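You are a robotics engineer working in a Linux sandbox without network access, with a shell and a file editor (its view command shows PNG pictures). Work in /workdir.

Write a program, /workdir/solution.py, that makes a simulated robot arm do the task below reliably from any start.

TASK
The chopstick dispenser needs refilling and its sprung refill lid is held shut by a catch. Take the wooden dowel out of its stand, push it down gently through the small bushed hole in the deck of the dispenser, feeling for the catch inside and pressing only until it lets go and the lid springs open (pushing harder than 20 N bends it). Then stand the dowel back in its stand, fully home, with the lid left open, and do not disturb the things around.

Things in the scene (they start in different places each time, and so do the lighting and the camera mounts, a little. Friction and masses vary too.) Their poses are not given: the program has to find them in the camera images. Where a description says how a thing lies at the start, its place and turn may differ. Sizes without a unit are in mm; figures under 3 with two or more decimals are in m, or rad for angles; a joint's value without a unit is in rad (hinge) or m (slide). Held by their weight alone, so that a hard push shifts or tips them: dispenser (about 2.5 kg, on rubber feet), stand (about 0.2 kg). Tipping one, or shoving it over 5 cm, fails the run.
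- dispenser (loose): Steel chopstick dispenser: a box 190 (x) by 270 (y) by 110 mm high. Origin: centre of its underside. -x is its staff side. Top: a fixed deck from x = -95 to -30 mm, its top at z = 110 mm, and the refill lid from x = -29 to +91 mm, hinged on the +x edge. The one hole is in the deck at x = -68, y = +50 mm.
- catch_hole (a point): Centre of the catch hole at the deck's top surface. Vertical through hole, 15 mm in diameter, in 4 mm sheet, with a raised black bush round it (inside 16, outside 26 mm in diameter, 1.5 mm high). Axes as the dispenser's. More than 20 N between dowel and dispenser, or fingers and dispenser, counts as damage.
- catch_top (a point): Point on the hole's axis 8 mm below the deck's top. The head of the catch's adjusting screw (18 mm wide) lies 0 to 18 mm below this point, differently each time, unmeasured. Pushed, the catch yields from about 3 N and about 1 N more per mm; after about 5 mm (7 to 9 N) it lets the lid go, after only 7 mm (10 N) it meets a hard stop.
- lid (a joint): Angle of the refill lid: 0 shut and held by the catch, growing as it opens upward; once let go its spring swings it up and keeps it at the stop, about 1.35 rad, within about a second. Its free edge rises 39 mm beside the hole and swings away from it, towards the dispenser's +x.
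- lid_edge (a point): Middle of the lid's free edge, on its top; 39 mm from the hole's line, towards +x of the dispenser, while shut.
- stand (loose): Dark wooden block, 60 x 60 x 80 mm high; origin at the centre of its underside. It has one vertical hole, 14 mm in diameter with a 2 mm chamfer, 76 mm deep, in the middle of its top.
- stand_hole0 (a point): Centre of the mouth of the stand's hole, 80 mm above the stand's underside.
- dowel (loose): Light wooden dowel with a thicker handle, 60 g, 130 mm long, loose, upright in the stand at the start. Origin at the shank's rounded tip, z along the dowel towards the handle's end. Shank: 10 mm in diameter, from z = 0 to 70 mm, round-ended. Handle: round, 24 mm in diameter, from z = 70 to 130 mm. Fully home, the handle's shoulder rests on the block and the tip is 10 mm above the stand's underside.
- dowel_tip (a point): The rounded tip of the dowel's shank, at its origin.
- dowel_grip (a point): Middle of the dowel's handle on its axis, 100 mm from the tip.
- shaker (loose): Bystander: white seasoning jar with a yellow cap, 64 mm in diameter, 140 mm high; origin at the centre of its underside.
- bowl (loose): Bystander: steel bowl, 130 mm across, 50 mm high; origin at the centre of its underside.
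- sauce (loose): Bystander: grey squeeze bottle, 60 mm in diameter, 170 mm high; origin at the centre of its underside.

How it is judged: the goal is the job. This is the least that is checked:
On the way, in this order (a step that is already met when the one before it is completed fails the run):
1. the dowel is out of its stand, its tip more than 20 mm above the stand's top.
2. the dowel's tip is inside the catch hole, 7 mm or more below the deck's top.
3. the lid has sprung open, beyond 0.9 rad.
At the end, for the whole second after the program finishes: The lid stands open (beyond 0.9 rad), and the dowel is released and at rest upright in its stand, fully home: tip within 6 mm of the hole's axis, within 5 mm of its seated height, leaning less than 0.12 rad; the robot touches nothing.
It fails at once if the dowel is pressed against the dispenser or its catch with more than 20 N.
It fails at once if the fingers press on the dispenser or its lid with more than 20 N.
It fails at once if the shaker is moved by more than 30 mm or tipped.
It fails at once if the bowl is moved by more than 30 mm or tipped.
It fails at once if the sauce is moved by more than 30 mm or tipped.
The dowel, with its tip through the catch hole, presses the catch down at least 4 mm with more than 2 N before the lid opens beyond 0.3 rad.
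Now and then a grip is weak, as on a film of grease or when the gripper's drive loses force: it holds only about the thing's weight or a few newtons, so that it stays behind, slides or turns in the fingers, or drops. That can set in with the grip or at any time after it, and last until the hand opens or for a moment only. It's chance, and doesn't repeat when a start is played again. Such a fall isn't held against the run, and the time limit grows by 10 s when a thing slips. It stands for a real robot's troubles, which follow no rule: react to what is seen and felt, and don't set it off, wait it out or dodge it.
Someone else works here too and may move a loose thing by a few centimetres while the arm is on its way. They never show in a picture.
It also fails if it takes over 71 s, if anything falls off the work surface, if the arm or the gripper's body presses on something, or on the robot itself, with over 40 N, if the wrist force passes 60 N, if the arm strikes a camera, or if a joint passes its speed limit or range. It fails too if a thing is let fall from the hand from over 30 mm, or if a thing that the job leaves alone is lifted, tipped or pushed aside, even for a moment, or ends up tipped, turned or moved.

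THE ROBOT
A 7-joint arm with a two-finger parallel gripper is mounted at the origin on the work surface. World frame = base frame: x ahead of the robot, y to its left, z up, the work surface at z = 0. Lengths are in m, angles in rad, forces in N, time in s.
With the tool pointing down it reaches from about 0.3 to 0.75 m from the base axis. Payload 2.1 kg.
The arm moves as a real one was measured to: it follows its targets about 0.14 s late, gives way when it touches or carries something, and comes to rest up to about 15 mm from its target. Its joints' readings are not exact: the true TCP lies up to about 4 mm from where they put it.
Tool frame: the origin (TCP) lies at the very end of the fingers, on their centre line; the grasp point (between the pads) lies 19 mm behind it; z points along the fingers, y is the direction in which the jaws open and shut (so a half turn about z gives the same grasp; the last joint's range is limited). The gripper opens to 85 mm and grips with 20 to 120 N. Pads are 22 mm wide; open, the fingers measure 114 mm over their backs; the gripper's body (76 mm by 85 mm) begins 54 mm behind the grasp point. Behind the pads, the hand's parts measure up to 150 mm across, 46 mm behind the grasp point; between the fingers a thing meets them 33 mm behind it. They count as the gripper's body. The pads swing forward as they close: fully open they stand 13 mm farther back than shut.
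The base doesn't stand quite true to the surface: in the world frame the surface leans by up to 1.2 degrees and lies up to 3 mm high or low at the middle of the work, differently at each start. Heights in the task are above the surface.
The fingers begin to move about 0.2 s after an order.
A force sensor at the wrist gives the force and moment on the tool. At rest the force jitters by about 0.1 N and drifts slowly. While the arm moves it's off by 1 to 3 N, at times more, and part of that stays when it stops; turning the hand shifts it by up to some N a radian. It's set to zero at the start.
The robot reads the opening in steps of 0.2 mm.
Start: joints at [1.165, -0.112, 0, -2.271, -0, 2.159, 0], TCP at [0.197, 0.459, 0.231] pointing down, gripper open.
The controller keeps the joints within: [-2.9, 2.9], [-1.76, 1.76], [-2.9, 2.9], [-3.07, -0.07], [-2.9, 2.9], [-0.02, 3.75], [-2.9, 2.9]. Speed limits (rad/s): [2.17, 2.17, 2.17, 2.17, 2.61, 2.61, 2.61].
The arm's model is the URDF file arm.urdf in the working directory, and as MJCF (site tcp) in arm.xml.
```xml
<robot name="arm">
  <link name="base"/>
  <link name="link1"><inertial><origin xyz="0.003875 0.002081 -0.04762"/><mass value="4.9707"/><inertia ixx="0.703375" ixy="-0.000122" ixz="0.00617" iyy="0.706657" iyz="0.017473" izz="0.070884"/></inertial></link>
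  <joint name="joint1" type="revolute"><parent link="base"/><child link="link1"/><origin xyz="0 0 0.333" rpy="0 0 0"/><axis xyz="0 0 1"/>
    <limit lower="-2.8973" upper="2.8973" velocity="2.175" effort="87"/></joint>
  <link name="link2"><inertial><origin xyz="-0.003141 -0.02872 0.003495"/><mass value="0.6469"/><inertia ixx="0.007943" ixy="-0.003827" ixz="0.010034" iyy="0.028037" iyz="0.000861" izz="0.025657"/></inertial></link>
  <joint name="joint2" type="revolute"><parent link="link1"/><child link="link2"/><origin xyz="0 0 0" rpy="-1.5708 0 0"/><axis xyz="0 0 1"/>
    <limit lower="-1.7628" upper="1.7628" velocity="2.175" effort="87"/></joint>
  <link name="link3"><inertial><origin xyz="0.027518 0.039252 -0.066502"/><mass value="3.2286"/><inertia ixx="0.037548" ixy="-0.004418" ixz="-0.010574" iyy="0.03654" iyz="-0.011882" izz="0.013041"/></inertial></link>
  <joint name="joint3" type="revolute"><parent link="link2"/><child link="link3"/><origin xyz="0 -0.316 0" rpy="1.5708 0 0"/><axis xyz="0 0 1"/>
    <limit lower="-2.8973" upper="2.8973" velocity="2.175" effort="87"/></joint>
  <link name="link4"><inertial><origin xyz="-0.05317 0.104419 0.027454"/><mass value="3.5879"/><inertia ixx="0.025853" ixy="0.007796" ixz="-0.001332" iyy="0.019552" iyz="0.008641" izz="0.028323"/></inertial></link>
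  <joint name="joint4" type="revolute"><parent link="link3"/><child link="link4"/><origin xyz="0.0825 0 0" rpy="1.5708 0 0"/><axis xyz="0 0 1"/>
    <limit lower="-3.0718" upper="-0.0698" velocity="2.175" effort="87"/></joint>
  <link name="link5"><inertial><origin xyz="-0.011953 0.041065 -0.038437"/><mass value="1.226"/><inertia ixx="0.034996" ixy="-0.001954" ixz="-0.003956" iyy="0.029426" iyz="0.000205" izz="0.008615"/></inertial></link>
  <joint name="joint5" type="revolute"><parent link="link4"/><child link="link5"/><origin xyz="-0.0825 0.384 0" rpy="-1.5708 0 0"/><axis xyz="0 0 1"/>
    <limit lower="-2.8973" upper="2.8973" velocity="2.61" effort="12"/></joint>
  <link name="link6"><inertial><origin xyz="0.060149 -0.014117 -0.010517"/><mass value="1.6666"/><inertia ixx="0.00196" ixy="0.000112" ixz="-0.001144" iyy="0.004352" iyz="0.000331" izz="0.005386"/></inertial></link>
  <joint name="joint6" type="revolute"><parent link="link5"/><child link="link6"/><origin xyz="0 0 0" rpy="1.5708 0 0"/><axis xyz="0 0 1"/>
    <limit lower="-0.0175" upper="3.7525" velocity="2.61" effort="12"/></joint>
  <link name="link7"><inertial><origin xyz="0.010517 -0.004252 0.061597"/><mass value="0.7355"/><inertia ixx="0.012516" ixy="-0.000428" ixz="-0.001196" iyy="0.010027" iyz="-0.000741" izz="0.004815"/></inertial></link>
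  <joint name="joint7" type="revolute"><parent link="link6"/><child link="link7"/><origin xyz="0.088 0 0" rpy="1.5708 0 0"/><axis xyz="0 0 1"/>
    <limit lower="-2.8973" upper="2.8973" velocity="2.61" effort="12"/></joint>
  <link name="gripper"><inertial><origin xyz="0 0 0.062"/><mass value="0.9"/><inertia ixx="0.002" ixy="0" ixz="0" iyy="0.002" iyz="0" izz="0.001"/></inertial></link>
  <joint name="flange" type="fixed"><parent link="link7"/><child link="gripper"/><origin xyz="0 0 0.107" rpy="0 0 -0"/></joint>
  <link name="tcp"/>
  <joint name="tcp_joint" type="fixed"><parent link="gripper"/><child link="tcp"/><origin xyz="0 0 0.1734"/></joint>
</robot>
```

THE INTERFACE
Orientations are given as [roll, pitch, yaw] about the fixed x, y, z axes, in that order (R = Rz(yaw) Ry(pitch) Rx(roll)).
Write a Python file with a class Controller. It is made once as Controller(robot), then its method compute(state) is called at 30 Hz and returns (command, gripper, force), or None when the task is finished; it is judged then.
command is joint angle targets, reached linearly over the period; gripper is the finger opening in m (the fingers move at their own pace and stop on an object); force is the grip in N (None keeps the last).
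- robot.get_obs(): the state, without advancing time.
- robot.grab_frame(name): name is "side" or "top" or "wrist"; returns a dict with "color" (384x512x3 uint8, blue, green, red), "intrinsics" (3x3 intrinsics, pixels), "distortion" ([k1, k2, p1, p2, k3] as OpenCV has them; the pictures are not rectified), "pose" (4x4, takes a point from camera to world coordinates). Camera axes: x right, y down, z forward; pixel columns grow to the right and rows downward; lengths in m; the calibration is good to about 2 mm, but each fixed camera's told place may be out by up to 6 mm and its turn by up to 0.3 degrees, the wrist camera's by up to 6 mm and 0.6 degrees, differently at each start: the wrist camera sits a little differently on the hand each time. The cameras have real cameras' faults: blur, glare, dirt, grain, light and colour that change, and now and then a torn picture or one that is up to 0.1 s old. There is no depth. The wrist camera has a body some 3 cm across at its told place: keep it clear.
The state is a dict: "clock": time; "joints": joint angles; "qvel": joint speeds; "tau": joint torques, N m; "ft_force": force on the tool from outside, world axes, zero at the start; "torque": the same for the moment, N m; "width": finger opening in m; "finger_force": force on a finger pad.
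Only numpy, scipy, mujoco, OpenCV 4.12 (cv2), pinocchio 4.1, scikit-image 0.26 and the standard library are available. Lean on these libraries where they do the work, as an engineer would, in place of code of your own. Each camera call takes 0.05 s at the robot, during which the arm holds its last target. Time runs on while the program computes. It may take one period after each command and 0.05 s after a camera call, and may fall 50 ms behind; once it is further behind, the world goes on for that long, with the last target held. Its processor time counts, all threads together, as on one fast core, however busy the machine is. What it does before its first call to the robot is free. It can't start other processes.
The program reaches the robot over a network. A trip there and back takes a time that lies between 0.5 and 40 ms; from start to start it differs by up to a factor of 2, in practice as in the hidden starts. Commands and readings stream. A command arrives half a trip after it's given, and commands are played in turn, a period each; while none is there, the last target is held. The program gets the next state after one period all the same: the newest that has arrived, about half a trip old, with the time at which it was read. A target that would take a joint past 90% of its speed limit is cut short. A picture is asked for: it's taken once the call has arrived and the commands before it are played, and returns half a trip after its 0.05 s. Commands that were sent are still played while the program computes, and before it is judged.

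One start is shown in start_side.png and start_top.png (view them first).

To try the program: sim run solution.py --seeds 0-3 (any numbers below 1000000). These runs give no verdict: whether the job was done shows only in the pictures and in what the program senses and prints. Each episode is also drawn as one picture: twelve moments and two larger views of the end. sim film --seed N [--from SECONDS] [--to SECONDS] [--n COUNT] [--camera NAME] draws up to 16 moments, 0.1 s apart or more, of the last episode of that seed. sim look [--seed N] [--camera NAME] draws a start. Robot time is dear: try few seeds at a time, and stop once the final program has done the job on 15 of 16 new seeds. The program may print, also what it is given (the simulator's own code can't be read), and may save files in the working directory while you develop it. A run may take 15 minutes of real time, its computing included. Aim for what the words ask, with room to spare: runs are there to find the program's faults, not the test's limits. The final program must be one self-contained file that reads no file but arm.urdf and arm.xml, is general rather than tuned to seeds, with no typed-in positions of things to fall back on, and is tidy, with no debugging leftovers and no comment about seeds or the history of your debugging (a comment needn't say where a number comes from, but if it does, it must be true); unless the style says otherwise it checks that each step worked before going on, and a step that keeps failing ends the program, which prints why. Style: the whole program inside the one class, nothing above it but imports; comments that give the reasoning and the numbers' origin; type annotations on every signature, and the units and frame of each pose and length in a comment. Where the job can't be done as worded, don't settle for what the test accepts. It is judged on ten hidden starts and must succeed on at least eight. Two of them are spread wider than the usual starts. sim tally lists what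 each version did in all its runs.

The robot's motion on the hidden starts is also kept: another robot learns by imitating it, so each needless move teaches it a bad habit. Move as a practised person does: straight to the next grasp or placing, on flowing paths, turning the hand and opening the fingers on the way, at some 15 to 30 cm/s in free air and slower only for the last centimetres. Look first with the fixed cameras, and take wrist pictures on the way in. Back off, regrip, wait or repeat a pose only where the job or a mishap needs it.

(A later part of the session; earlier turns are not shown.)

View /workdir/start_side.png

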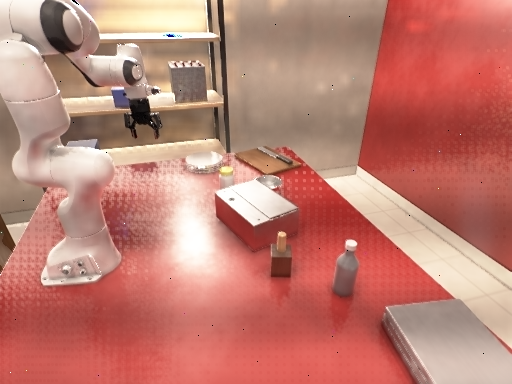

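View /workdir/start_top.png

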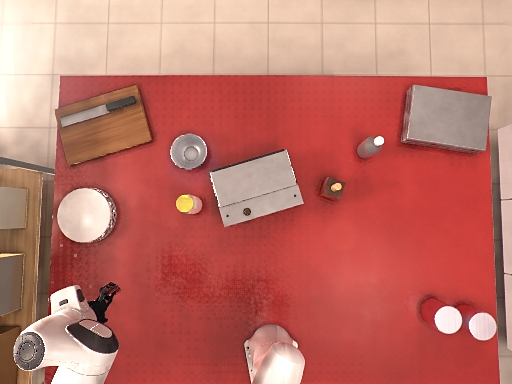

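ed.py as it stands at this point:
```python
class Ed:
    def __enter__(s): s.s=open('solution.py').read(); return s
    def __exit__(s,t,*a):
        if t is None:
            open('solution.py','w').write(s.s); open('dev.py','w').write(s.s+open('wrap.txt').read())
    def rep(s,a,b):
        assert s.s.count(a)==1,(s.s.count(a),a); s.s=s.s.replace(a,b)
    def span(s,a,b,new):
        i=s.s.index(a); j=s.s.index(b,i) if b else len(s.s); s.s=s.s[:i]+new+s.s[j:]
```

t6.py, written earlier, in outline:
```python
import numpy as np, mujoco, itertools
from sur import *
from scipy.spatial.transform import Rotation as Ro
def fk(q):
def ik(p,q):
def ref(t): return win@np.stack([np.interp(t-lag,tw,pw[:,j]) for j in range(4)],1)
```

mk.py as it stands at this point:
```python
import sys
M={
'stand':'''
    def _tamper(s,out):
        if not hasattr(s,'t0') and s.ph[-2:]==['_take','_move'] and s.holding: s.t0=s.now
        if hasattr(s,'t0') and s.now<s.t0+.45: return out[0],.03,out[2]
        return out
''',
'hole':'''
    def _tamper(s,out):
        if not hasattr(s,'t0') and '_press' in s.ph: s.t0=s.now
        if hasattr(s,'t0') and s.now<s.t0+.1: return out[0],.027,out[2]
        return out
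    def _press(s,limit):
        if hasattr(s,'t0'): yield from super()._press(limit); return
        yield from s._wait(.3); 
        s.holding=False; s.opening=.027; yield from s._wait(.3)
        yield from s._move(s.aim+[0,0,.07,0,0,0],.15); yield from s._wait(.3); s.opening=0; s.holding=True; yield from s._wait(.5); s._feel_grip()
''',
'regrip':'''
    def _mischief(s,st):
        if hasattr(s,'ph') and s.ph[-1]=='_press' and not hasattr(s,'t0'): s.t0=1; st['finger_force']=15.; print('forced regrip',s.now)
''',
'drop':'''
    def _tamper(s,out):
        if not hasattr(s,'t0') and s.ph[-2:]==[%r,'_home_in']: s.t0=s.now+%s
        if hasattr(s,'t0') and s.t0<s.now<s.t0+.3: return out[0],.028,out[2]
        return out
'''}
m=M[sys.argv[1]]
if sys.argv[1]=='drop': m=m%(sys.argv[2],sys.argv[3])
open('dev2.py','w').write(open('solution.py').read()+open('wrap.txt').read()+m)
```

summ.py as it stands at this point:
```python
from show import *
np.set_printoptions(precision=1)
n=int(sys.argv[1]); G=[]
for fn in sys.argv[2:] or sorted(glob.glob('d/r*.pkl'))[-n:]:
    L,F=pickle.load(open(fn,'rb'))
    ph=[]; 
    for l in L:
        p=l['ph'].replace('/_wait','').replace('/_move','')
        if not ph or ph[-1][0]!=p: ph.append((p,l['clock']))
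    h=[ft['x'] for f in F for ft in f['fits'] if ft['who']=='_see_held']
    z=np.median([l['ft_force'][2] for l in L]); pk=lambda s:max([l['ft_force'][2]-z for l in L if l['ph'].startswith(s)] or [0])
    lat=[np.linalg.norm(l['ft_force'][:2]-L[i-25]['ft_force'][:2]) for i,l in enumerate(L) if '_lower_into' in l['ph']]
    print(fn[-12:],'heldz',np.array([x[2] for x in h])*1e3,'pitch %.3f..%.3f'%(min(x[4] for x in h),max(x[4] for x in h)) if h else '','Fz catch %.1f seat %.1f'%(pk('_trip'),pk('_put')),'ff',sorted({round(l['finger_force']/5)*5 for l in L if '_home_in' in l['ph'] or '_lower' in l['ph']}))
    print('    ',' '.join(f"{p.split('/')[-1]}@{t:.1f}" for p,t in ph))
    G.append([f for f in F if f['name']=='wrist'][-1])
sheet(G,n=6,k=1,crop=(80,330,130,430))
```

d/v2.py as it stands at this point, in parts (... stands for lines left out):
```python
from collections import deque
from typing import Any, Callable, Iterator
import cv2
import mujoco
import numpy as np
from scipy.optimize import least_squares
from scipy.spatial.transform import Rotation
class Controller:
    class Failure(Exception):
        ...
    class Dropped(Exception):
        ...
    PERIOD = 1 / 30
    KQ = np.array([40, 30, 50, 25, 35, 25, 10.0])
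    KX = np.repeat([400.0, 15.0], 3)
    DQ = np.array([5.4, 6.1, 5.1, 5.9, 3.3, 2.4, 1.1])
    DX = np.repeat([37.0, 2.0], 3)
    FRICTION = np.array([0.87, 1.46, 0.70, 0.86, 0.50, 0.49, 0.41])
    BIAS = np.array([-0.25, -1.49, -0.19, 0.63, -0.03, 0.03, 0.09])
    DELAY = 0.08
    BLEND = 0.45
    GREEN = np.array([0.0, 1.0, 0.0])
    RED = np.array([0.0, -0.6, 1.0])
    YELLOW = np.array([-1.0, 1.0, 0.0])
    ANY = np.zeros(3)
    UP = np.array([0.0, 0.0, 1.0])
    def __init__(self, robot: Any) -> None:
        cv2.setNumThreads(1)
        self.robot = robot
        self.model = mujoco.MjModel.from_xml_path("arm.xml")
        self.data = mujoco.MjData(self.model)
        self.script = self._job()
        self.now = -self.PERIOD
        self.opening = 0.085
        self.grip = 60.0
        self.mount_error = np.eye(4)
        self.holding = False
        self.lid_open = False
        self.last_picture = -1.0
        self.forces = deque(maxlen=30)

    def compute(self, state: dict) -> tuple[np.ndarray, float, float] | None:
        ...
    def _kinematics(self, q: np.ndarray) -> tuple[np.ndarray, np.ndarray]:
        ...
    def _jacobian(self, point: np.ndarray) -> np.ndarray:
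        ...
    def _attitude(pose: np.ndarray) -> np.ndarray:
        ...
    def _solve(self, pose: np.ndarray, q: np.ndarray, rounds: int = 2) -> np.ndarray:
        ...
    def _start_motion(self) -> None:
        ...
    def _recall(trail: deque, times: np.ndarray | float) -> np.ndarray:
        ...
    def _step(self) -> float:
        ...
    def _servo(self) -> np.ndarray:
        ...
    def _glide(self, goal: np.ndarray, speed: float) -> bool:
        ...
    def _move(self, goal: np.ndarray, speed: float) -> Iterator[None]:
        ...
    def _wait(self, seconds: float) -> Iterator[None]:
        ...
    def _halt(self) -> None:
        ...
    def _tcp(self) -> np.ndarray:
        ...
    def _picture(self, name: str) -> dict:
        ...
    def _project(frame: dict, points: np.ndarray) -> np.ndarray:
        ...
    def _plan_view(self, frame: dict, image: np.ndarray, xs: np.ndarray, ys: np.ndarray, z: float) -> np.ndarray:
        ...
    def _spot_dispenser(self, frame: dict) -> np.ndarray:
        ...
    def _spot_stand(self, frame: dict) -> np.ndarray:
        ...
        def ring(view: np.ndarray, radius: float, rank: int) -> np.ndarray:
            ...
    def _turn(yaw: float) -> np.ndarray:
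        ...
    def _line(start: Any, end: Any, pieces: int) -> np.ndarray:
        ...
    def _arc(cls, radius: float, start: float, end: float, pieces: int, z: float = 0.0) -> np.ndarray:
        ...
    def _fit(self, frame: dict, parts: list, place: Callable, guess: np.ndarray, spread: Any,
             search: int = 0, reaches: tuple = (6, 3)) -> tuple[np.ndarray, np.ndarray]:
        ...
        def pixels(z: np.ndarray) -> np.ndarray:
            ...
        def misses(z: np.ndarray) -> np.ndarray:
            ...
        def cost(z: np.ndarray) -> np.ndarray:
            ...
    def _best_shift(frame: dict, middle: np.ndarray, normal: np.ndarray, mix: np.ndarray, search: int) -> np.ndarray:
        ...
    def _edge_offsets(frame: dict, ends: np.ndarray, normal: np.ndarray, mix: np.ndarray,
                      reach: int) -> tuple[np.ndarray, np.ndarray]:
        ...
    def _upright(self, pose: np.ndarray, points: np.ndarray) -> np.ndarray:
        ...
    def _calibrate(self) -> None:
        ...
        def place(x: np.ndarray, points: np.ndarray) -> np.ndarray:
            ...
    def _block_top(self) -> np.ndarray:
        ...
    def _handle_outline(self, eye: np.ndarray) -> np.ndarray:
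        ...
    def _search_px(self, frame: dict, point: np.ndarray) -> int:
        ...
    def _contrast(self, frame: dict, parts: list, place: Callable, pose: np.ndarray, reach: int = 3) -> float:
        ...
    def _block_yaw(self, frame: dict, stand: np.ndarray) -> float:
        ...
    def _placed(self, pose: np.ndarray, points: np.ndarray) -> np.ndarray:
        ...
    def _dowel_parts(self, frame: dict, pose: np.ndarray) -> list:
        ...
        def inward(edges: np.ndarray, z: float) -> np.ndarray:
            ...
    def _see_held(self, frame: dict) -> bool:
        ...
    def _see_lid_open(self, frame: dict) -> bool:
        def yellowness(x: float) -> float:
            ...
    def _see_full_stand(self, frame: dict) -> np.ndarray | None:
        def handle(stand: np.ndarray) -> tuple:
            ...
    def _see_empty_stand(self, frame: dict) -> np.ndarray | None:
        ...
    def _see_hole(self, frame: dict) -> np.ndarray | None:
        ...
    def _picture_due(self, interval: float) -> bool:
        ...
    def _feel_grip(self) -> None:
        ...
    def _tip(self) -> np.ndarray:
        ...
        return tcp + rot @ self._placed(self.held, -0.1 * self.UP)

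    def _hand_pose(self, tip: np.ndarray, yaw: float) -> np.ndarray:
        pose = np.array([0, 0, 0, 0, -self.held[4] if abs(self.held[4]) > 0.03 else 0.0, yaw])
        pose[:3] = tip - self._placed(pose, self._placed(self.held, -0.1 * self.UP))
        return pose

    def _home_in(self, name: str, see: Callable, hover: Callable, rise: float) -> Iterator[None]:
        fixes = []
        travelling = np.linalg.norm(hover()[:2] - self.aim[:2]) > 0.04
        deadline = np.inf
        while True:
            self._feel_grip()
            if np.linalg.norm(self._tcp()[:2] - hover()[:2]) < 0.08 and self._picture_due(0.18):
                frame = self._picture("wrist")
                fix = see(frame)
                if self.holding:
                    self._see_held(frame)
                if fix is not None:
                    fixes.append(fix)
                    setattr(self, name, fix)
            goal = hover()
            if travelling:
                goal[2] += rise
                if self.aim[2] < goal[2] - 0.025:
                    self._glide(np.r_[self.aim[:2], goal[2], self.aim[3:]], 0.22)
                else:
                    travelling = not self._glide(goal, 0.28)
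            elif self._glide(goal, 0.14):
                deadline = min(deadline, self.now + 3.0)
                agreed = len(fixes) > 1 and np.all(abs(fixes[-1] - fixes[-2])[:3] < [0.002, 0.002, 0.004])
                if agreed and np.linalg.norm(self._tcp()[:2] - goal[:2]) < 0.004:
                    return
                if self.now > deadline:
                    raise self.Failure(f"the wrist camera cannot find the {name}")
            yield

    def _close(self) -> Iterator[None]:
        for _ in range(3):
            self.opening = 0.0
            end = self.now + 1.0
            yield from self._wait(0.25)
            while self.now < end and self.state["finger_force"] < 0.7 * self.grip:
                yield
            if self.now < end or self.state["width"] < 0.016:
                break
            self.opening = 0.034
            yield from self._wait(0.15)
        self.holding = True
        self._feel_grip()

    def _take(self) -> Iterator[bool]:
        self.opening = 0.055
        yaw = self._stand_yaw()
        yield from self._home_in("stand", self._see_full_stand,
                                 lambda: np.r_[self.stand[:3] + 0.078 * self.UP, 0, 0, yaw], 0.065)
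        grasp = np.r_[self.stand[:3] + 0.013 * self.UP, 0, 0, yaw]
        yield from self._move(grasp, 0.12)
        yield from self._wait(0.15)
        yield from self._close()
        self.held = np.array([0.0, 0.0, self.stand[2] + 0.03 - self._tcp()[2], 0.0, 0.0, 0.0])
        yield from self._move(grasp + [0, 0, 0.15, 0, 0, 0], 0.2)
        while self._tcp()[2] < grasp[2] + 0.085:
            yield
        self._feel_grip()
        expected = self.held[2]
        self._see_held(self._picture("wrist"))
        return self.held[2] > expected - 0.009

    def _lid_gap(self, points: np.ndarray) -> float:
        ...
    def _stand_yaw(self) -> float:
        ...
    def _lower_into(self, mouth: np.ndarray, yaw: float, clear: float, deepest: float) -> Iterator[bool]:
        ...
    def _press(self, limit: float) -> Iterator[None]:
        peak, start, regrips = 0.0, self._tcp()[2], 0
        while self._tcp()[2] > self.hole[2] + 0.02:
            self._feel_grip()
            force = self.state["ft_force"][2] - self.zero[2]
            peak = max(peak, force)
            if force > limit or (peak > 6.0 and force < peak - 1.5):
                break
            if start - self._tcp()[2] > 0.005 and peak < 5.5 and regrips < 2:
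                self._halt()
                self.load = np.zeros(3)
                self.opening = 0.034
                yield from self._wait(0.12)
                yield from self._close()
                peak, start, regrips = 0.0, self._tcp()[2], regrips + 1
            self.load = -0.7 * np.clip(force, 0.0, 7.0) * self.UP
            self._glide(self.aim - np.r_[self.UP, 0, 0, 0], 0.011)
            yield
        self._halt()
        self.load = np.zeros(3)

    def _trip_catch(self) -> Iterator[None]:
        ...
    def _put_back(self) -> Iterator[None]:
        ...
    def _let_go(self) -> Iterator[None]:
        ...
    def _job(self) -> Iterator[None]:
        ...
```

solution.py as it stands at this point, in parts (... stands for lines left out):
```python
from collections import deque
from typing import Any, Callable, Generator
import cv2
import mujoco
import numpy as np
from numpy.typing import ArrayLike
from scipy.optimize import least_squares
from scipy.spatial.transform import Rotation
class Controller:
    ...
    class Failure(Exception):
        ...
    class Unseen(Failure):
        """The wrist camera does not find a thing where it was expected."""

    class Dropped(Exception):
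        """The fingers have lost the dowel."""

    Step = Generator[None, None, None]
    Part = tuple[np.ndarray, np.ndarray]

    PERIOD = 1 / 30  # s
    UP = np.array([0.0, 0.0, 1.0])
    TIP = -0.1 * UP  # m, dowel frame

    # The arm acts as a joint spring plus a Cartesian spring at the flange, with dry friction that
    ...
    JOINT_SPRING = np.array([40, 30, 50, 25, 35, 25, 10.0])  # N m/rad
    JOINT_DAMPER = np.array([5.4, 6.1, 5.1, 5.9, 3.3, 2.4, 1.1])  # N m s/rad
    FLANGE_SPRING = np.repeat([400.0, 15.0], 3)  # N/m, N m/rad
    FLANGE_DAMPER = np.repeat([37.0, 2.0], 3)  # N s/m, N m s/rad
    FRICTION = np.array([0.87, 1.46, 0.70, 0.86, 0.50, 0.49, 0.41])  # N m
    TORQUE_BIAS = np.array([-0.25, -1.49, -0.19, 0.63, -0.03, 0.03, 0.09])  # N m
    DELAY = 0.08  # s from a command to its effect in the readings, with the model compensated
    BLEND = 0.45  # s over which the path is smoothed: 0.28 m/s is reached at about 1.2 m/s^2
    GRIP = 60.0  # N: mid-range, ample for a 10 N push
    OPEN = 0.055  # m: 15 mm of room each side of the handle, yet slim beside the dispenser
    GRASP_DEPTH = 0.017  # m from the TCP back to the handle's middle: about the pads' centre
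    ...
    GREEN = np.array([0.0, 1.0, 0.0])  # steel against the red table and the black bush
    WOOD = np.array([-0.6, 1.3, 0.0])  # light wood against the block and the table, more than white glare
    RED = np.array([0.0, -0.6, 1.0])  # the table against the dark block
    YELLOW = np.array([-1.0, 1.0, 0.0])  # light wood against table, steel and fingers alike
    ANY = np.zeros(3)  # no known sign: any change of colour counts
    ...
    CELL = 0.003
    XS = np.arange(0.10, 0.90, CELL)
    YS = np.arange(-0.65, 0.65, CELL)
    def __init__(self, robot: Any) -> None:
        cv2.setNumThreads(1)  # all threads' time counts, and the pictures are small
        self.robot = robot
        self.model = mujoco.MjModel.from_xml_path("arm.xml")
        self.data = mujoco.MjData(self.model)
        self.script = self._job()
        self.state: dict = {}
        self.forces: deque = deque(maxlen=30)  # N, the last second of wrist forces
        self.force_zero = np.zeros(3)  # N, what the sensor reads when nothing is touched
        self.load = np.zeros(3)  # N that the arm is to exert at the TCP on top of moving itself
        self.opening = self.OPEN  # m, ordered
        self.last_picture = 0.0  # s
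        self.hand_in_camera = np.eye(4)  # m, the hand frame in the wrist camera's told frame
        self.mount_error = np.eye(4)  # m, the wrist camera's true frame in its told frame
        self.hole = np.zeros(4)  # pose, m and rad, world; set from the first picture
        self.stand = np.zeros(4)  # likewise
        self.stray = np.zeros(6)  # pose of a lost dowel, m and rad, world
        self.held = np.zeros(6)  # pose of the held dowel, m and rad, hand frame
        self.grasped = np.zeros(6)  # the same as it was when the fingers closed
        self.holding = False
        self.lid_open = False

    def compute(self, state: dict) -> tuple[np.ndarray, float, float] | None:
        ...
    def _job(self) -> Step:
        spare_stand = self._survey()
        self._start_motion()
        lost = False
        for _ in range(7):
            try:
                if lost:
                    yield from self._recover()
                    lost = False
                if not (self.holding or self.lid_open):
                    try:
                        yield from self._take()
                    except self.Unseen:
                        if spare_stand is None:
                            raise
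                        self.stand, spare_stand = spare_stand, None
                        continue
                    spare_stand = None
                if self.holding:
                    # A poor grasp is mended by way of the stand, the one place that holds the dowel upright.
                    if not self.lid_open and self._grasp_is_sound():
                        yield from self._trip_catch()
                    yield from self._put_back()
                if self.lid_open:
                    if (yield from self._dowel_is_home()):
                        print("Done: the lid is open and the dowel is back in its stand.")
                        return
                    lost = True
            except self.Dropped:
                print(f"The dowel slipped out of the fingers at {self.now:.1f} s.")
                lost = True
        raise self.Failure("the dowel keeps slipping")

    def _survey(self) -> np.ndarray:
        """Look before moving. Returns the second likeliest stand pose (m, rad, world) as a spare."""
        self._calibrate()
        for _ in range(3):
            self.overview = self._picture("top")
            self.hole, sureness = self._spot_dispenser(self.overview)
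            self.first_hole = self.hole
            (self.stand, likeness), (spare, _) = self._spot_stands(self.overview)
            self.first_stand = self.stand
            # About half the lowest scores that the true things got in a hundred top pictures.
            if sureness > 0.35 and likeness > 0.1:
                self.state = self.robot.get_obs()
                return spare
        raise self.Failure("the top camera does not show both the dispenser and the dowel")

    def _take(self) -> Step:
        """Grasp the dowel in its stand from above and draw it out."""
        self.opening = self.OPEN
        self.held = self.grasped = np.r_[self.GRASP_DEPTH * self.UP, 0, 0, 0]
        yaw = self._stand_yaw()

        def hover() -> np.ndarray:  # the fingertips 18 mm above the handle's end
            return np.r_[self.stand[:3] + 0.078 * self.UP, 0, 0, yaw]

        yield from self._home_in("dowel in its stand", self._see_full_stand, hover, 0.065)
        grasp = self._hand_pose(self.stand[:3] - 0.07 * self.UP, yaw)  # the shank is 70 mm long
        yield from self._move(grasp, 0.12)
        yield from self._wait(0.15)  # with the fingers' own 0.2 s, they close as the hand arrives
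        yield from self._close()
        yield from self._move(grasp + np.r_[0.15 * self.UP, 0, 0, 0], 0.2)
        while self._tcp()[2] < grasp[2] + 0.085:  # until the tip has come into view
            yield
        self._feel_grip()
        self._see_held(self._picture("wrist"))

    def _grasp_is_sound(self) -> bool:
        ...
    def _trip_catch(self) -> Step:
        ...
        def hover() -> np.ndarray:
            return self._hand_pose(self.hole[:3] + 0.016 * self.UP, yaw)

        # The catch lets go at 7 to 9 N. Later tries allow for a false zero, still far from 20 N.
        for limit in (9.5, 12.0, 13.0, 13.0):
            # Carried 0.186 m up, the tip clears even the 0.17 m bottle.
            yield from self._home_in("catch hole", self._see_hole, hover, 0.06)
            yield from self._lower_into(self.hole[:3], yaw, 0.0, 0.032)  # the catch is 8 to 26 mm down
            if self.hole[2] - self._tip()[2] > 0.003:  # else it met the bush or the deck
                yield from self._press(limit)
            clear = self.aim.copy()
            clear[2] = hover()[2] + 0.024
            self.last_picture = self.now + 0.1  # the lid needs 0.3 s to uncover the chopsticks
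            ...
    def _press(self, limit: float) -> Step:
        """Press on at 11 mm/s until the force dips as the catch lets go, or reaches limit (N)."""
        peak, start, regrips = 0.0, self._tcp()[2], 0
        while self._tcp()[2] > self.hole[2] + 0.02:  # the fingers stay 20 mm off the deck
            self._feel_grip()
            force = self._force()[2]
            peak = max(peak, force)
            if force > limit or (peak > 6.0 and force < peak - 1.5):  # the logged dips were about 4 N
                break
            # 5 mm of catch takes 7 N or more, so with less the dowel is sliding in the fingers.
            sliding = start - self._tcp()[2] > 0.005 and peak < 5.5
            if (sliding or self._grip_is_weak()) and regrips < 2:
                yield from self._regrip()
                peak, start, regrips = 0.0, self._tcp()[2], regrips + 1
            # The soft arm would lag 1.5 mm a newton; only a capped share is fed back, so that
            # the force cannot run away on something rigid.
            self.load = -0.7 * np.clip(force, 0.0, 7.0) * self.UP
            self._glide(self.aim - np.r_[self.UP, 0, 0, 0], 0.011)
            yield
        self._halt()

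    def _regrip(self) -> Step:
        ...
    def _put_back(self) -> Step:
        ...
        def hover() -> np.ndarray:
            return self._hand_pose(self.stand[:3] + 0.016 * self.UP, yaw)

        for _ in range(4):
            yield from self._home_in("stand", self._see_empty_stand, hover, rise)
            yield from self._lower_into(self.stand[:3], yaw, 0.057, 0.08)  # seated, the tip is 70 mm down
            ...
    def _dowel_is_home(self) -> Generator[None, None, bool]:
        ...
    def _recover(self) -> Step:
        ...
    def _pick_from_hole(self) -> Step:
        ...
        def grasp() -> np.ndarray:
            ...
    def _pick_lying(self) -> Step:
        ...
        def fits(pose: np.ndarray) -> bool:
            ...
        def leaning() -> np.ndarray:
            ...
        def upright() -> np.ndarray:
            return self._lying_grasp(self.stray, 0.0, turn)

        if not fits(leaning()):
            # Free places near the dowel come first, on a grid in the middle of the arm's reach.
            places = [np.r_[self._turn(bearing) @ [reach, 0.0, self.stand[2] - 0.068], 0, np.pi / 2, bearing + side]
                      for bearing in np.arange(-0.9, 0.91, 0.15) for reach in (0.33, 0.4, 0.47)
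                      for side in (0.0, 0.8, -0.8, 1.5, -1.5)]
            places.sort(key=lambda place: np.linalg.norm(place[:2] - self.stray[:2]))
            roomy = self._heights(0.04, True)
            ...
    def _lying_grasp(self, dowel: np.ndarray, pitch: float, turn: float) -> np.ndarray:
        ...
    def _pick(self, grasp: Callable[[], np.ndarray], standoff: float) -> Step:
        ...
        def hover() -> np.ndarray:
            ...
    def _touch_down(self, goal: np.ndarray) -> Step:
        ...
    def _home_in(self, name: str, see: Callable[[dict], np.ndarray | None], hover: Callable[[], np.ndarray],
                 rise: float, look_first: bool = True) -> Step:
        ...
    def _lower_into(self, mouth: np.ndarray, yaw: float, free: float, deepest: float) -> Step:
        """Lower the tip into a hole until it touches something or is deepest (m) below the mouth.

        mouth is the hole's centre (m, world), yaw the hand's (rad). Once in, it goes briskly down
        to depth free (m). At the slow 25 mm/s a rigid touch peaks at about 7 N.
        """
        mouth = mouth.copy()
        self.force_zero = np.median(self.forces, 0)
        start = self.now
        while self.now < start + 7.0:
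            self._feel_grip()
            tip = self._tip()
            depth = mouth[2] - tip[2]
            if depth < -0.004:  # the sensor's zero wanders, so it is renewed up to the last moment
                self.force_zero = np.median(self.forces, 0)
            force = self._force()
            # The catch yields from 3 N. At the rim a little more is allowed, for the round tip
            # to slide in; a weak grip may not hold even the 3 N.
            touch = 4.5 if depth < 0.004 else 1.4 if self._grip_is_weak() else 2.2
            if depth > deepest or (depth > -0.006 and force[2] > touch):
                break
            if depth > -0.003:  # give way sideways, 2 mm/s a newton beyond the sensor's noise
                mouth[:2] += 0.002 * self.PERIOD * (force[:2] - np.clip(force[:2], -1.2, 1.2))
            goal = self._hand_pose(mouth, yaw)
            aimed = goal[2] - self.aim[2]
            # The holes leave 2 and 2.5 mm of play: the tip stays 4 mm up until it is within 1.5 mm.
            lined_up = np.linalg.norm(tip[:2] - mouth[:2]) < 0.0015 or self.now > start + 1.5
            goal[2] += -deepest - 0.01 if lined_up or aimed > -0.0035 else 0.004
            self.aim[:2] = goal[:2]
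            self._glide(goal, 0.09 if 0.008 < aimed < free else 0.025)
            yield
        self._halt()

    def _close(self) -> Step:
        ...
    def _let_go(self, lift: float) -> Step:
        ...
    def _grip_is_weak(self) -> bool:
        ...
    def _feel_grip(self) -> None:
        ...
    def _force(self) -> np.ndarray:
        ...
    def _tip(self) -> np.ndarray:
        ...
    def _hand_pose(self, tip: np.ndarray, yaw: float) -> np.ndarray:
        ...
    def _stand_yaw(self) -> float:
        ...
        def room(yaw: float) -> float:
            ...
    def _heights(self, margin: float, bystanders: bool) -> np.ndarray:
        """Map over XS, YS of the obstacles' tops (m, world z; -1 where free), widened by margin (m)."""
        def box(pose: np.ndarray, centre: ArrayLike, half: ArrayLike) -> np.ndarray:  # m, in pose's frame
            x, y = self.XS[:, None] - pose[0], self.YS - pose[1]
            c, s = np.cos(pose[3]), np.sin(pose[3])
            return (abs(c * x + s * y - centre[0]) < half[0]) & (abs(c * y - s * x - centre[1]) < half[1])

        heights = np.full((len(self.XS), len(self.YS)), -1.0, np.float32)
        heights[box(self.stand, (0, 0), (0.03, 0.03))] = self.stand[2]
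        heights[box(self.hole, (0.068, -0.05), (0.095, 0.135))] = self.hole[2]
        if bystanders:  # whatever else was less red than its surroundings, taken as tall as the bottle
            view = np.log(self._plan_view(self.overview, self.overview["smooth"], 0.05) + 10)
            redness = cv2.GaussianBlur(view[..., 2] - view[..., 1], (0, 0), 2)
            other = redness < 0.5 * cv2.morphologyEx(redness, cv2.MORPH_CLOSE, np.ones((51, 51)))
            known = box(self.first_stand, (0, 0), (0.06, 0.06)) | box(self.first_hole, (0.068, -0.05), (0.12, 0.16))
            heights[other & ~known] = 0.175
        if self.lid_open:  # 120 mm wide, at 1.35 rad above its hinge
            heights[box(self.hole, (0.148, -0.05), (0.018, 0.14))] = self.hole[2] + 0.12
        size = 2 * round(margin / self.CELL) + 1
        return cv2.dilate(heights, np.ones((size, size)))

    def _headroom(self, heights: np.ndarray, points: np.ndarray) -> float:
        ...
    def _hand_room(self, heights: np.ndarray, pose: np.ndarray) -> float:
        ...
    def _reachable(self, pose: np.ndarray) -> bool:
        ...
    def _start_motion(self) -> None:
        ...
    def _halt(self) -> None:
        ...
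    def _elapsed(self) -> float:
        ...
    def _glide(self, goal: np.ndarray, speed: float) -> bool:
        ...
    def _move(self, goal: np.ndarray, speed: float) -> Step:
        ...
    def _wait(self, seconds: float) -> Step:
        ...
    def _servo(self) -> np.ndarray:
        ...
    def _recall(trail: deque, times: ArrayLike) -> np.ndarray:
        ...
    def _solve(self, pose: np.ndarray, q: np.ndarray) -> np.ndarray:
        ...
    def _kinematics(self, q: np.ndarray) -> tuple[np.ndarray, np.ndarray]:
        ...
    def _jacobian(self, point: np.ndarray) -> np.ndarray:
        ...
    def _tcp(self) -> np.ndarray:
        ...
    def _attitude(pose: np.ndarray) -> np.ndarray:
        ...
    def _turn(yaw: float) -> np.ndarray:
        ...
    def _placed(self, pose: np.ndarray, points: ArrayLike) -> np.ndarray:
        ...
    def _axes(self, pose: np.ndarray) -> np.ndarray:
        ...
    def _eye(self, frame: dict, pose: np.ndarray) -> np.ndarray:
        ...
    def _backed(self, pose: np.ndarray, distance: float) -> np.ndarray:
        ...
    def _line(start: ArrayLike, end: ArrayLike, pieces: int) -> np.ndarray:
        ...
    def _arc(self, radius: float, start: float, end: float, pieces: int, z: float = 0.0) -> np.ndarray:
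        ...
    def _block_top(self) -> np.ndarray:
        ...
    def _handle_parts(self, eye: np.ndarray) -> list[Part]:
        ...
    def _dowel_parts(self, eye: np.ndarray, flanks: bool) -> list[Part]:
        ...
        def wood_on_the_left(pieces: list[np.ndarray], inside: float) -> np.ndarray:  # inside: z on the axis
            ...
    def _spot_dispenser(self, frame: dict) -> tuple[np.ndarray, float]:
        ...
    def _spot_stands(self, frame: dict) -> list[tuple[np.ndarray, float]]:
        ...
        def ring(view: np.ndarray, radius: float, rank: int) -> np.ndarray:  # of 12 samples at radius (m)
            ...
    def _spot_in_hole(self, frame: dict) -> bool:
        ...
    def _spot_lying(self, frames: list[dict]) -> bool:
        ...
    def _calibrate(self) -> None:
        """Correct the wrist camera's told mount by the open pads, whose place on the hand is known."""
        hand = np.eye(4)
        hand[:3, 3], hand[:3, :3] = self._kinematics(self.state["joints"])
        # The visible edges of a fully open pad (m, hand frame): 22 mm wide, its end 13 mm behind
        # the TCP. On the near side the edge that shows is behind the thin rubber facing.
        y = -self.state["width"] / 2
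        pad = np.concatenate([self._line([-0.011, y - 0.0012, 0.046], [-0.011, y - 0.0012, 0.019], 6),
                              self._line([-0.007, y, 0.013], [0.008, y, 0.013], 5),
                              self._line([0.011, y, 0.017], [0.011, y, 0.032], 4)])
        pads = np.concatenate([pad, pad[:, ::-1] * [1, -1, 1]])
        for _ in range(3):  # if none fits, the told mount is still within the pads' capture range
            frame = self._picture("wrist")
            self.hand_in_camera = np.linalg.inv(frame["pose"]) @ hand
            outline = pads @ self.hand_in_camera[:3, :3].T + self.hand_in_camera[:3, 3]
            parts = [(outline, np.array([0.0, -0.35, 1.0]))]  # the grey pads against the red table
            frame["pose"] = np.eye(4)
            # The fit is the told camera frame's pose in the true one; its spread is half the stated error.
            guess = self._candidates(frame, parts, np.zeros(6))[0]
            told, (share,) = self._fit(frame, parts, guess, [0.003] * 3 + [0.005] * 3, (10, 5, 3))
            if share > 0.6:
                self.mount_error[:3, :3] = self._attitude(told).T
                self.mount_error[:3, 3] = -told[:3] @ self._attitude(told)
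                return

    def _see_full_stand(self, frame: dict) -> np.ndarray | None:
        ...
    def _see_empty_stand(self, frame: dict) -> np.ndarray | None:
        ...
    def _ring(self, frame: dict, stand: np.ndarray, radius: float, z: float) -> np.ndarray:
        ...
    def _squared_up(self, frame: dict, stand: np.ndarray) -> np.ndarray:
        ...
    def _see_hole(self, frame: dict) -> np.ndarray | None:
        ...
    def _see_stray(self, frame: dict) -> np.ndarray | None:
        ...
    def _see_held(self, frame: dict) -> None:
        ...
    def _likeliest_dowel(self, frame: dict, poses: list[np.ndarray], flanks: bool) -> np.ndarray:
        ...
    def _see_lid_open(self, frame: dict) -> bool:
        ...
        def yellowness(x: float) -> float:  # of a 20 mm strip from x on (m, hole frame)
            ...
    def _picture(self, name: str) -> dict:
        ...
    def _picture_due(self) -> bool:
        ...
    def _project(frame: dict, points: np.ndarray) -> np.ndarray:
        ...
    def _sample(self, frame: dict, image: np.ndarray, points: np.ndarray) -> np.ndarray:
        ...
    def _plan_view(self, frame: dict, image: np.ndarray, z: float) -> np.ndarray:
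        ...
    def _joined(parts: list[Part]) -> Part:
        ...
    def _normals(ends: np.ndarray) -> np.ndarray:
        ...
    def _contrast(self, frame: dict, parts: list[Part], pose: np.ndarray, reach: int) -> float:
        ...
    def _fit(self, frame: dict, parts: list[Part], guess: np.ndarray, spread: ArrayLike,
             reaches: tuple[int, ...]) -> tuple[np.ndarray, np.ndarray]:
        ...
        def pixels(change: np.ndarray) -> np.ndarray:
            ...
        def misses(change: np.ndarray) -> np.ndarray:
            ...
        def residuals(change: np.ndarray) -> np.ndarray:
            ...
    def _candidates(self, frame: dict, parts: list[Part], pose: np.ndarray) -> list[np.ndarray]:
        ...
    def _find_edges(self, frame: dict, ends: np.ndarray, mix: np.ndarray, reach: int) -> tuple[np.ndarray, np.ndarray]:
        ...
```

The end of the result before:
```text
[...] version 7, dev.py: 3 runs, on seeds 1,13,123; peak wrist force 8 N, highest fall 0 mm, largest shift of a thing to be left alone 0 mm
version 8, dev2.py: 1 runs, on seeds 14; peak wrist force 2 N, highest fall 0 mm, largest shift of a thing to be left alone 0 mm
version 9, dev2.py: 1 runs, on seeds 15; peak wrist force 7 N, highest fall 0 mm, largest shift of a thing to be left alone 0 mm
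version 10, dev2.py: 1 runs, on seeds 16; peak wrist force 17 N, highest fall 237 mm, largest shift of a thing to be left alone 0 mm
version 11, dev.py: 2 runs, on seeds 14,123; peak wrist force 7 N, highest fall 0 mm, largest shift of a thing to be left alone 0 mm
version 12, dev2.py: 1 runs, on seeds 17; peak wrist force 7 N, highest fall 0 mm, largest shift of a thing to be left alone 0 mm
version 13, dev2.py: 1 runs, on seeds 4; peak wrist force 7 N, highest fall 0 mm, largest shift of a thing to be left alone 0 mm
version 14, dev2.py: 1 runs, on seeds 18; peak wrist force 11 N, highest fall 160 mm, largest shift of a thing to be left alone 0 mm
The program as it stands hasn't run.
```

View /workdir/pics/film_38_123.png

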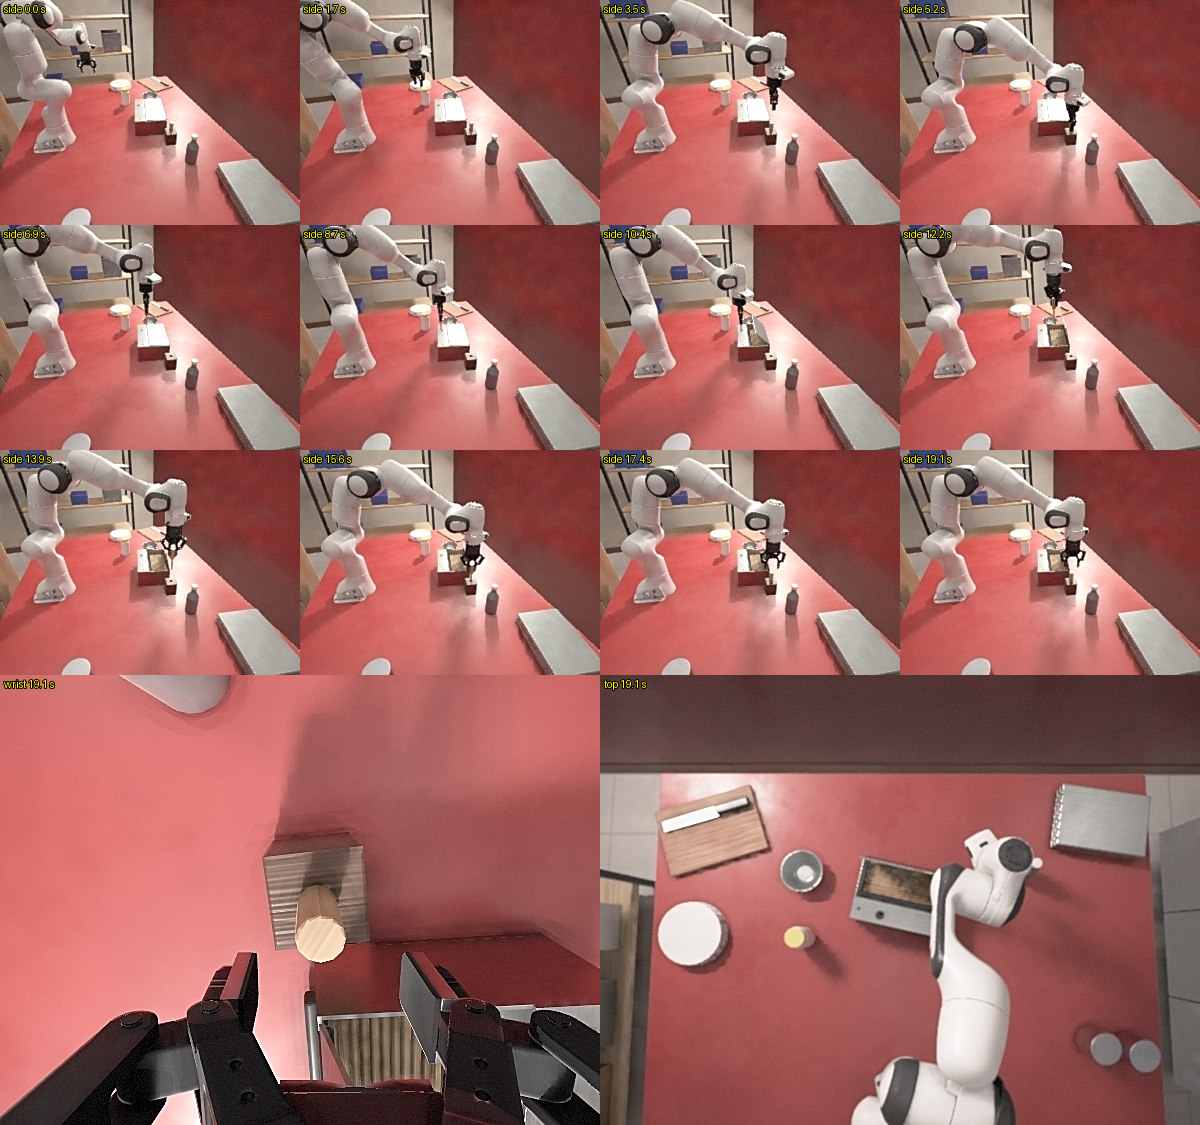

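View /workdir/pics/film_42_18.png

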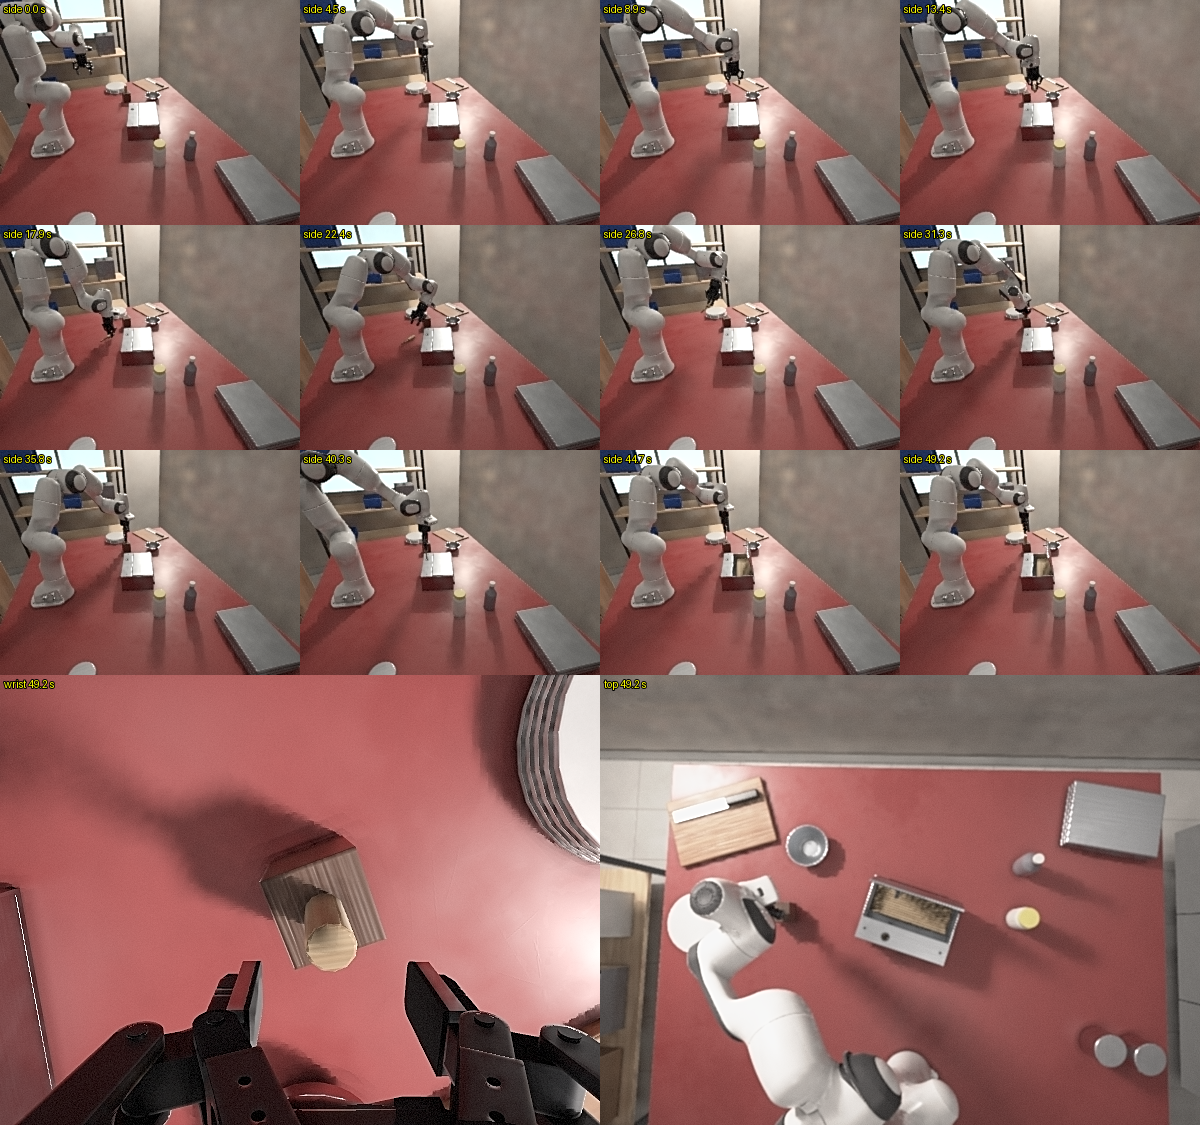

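```bash
cd /workdir; python - <<'E'
from ed import *
with Ed() as e:
    e.rep('''        self.stray = np.zeros(6)''','''        self.overview: dict = {}  # the first top picture, which the arm does not hide
        self.first_hole, self.first_stand = self.hole, self.stand  # the poses in that picture
        self.stray = np.zeros(6)''')
    e.rep("        self.lid_open = False\n","        self.pressed = False  # from the first press on the lid may be up\n        self.lid_open = False  # it has been seen to be\n")
    e.rep("        if self.lid_open:  # 120 mm","        if self.pressed:  # the open lid: 120 mm")
    e.rep("        peak, start, regrips = 0.0, self._tcp()[2], 0\n","        self.pressed = True\n        peak, start, regrips = 0.0, self._tcp()[2], 0\n")
    e.rep("in a hundred top pictures","in 96 top pictures")
    e.rep("the logged dips were about 4 N","the dip measures 3 to 4 N")
    e.rep("the lid needs 0.3 s to uncover the chopsticks","in 0.3 s the lid has uncovered the chopsticks")
    e.rep("# if none fits, the told mount is still within the pads' capture range","# if none fits, the told mount stays: 6 mm off, the pads still meet the handle")
    e.rep('''            places.sort(key=lambda place: np.linalg.norm(place[:2] - self.stray[:2]))
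''','''            places = np.array(places)[np.argsort([np.linalg.norm(place[:2] - self.stray[:2]) for place in places])]
''')
    e.rep('''        yield from self._move(grasp, 0.12)
        yield from self._wait(0.15)  # with the fingers' own 0.2 s, they close as the hand arrives
''','''        self.force_zero = np.median(self.forces, 0)
        close_at = np.inf
        while self.now < close_at:
            if self._glide(grasp, 0.12):  # with the fingers' own 0.2 s, they close as the hand arrives
                close_at = min(close_at, self.now + 0.15)
            if self._force()[2] > 7.0:  # over twice the sensor's error in motion: a finger is on the handle
                self._halt()
                yield from self._move(hover(), 0.12)
                return
            yield
''')
    e.rep('"""Grasp the dowel in its stand from above and draw it out."""','"""Grasp the dowel in its stand from above and draw it out; backs off if the way is blocked."""')
    e.rep('raise self.Failure("the dowel keeps slipping")','raise self.Failure("seven tries gave no lasting grip on the dowel")')
    e.rep("self._lower_into(self.hole[:3], yaw, 0.0, 0.032)","self._lower_into(self.hole, self._see_hole, yaw, 0.0, 0.032)")
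    e.rep("self._lower_into(self.stand[:3], yaw, 0.057, 0.08)  # seated, the tip is 70 mm down","self._lower_into(self.stand, self._see_empty_stand, yaw, 0.057, 0.08)  # the seat is 70 mm down")
    e.span("    def _home_in(","    def _close(",'''    def _look(self, see: See) -> np.ndarray | None:
        """Take a wrist picture and measure in it both the held dowel and, by see(), the target."""
        frame = self._picture("wrist")
        if self.holding:
            self._see_held(frame)
        return see(frame)

    def _home_in(self, name: str, see: See, hover: Callable[[], np.ndarray], rise: float,
                 look_first: bool = True) -> Step:
        """Go to hand pose hover() (m, rad, world) over a thing that see() keeps measuring on the way in.

        A long way is travelled rise (m) higher; with look_first the hand stays up there until the
        thing has been seen. Ends when two pictures agree, since any one may be torn or stale.
        """
        fixes = []
        travelling = np.linalg.norm(hover()[:2] - self.aim[:2]) > 0.04
        stalled = 0.0  # s spent at the end of a leg, waiting for pictures
        while stalled < 5.0:
            self._feel_grip()
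            if np.linalg.norm(self._tcp()[:2] - hover()[:2]) < 0.08 and self._picture_due():
                if (fix := self._look(see)) is not None:
                    fixes.append(fix[:3])
            goal = hover()
            if not travelling:
                arrived = self._glide(goal, 0.14)
                agreed = len(fixes) > 1 and np.all(abs(fixes[-1] - fixes[-2]) < [0.002, 0.002, 0.004])
                # If no better picture comes, touch has to make up for a single good one.
                settled = agreed or (fixes and stalled > 1.5)
                if arrived and settled and np.linalg.norm(self._tcp()[:2] - goal[:2]) < 0.004:
                    return
            elif self.aim[2] < goal[2] + rise - 0.025:
                arrived = self._glide(np.r_[self.aim[:2], goal[2] + rise, self.aim[3:]], 0.22)
            else:
                goal[2] += rise
                if stalled > 1.0:  # glare and dirt hide a thing from one place only: circle it
                    goal[:2] += 0.03 * np.array([np.cos(2 * stalled), np.sin(2 * stalled)])
                arrived = self._glide(goal, 0.28)
                if arrived and (fixes or not look_first):
                    travelling, stalled = False, 0.0
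            stalled += arrived * self._elapsed()
            yield
        raise self.Unseen(f"the wrist camera cannot make out the {name}")

    def _lower_into(self, target: np.ndarray, see: See, yaw: float, free: float, deepest: float) -> Step:
        """Lower the tip into a hole until it touches something or is deepest (m) below the mouth.

        target is the hole's pose (m, rad, world), which see() measures until the tip is 12 mm from
        it; yaw is the hand's (rad). Once in, the tip goes briskly down to depth free (m).
        """
        mouth = target[:3].copy()
        self.force_zero = np.median(self.forces, 0)
        start = self.now
        while self.now < start + 7.0:
            self._feel_grip()
            if self._tip()[2] > mouth[2] + 0.012 and self._picture_due() and (fix := self._look(see)) is not None:
                mouth = fix[:3].copy()
            tip = self._tip()
            depth = mouth[2] - tip[2]
            if depth < -0.004:  # the sensor's zero wanders, so it is renewed up to the last moment
                self.force_zero = np.median(self.forces, 0)
            force = self._force()
            # The catch yields from 3 N. At the rim a little more is allowed, for the round tip
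            # to slide in; a weak grip may not hold even the 3 N.
            touch = 4.5 if depth < 0.004 else 1.4 if self._grip_is_weak() else 2.2
            if depth > deepest or (depth > -0.006 and force[2] > touch):
                break
            if depth > -0.003:  # give way sideways, 2 mm/s a newton beyond the sensor's noise
                mouth[:2] += 0.002 * self.PERIOD * (force[:2] - np.clip(force[:2], -1.2, 1.2))
            goal = self._hand_pose(mouth, yaw)
            aimed = goal[2] - self.aim[2]
            # The holes leave 2 and 2.5 mm of play: the tip stays 4 mm up until it is within 1.5 mm.
            lined_up = np.linalg.norm(tip[:2] - mouth[:2]) < 0.0015 or self.now > start + 1.5
            goal[2] += -deepest - 0.01 if lined_up or aimed > -0.0035 else 0.004
            self.aim[:2] = goal[:2]
            # At 25 mm/s a touch on the rigid deck stays far below the 20 N limit.
            self._glide(goal, 0.09 if 0.008 < aimed < free else 0.025)
            yield
        self._halt()

''')
    e.rep("    Part = tuple","    See = Callable[[dict], np.ndarray | None]\n    Part = tuple")
E
python -c "
from t6 import *
p,R,J=fk(np.array([0,.15,0,-2.2,0,2.35,0])); F=np.zeros((6,7)); mujoco.mj_jac(m,d,F[:3],F[3:],d.xpos[-1],m.nbody-1); K=np.diag(KQ)+F.T@(KX[:,None]*F); print(p,(J@np.linalg.solve(K,J.T))[2,2]*1e3)"
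python mk.py drop _put_back 1.0; sim run dev2.py --seeds 19-20| grep -v '^2 run'; sim run dev.py --seeds 21-22 | grep -v drawn; python summ.py 4
```

```text
[0.55 0.   0.14] 1.9113554387655984
seed 19: ran (12.36 s, 0.21 s of it while the program computed)
  peaks (forces smoothed over 0.04 s; joint_speed as a share of its limit): {'wrist_N': 7.2, 'joint_speed': 0.29}
  printed:
    lid 8.19 True
    The dowel slipped out of the fingers at 10.0 s.
    Done: the lid is open and the dowel is back in its stand.
    d/r1799216175112122934.pkl
seed 20: ran (13.11 s, 0.26 s of it while the program computed)
  peaks (forces smoothed over 0.04 s; joint_speed as a share of its limit): {'wrist_N': 7.04, 'joint_speed': 0.3}; upsets: ['dispenser was moved 26 mm at 5.4 s']
  printed:
    lid 8.75 True
    The dowel slipped out of the fingers at 10.7 s.
    Done: the lid is open and the dowel is back in its stand.
    d/r1799216175675061510.pkl
seed 19 drawn, picture: /workdir/pics/film_44_19.png
seed 20 drawn, picture: /workdir/pics/film_44_20.png
seed 21: ran (14.72 s, 0.34 s of it while the program computed)
  peaks (forces smoothed over 0.04 s; joint_speed as a share of its limit): {'wrist_N': 6.68, 'joint_speed': 0.33}
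  printed:
    lid 8.31 True
    Done: the lid is open and the dowel is back in its stand.
    d/r1799216196324967059.pkl
seed 22: ran (16.17 s, 0.17 s of it while the program computed)
  peaks (forces smoothed over 0.04 s; joint_speed as a share of its limit): {'wrist_N': 6.71, 'joint_speed': 0.3}
  printed:
    lid 8.82 True
    Done: the lid is open and the dowel is back in its stand.
    d/r1799216196403254045.pkl
2 run
12122934.pkl heldz [18.2 18.4 17.1 17.  18.7 18.7 18.3 18.3 16.1 -7.4] pitch -0.006..0.036 Fz catch 8.1 seat 2.7 ff [0, 60]
     _home_in@0.3 _take@2.4 _close@3.0 _take@3.5 _home_in@4.3 _lower_into@5.7 _press@7.2 _trip_catch@8.0 _home_in@8.4 _lower_into@10.0 _recover@10.0 _dowel_is_home@10.1 _dowel_is_home@10.6
75061510.pkl heldz [ 18.2  18.   18.3  18.3  18.1  18.   18.1  18.1  18.4  18.6  17.7 -22. ] pitch -0.089..0.014 Fz catch 7.4 seat 2.1 ff [0, 60]
     _home_in@0.3 _take@2.1 _close@2.8 _take@3.2 _home_in@4.0 _lower_into@5.9 _press@7.8 _trip_catch@8.5 _home_in@9.0 _lower_into@10.5 _recover@10.8 _dowel_is_home@10.8 _dowel_is_home@11.3
24967059.pkl heldz [17.  16.7 16.5 16.6 16.7 16.7 16.8 16.6 16.5 16.5 16.6] pitch 0.019..0.021 Fz catch 7.8 seat 15.5 ff [0, 60]
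     _home_in@0.3 _take@2.6 _close@3.2 _take@3.7 _home_in@4.5 _lower_into@5.6 _press@7.4 _trip_catch@8.1 _home_in@8.6 _lower_into@9.9 _let_go@12.2 _dowel_is_home@12.9
03254045.pkl heldz [14.3 15.3 15.3 15.3 14.5 15.2 15.  14.6 14.1 14.5] pitch 0.008..0.012 Fz catch 7.9 seat 3.3 ff [0, 60]
     _home_in@0.2 _take@2.2 _close@2.9 _take@3.4 _home_in@4.2 _lower_into@6.2 _press@7.9 _trip_catch@8.6 _home_in@9.1 _lower_into@11.3 _let_go@13.6 _dowel_is_home@14.3
```

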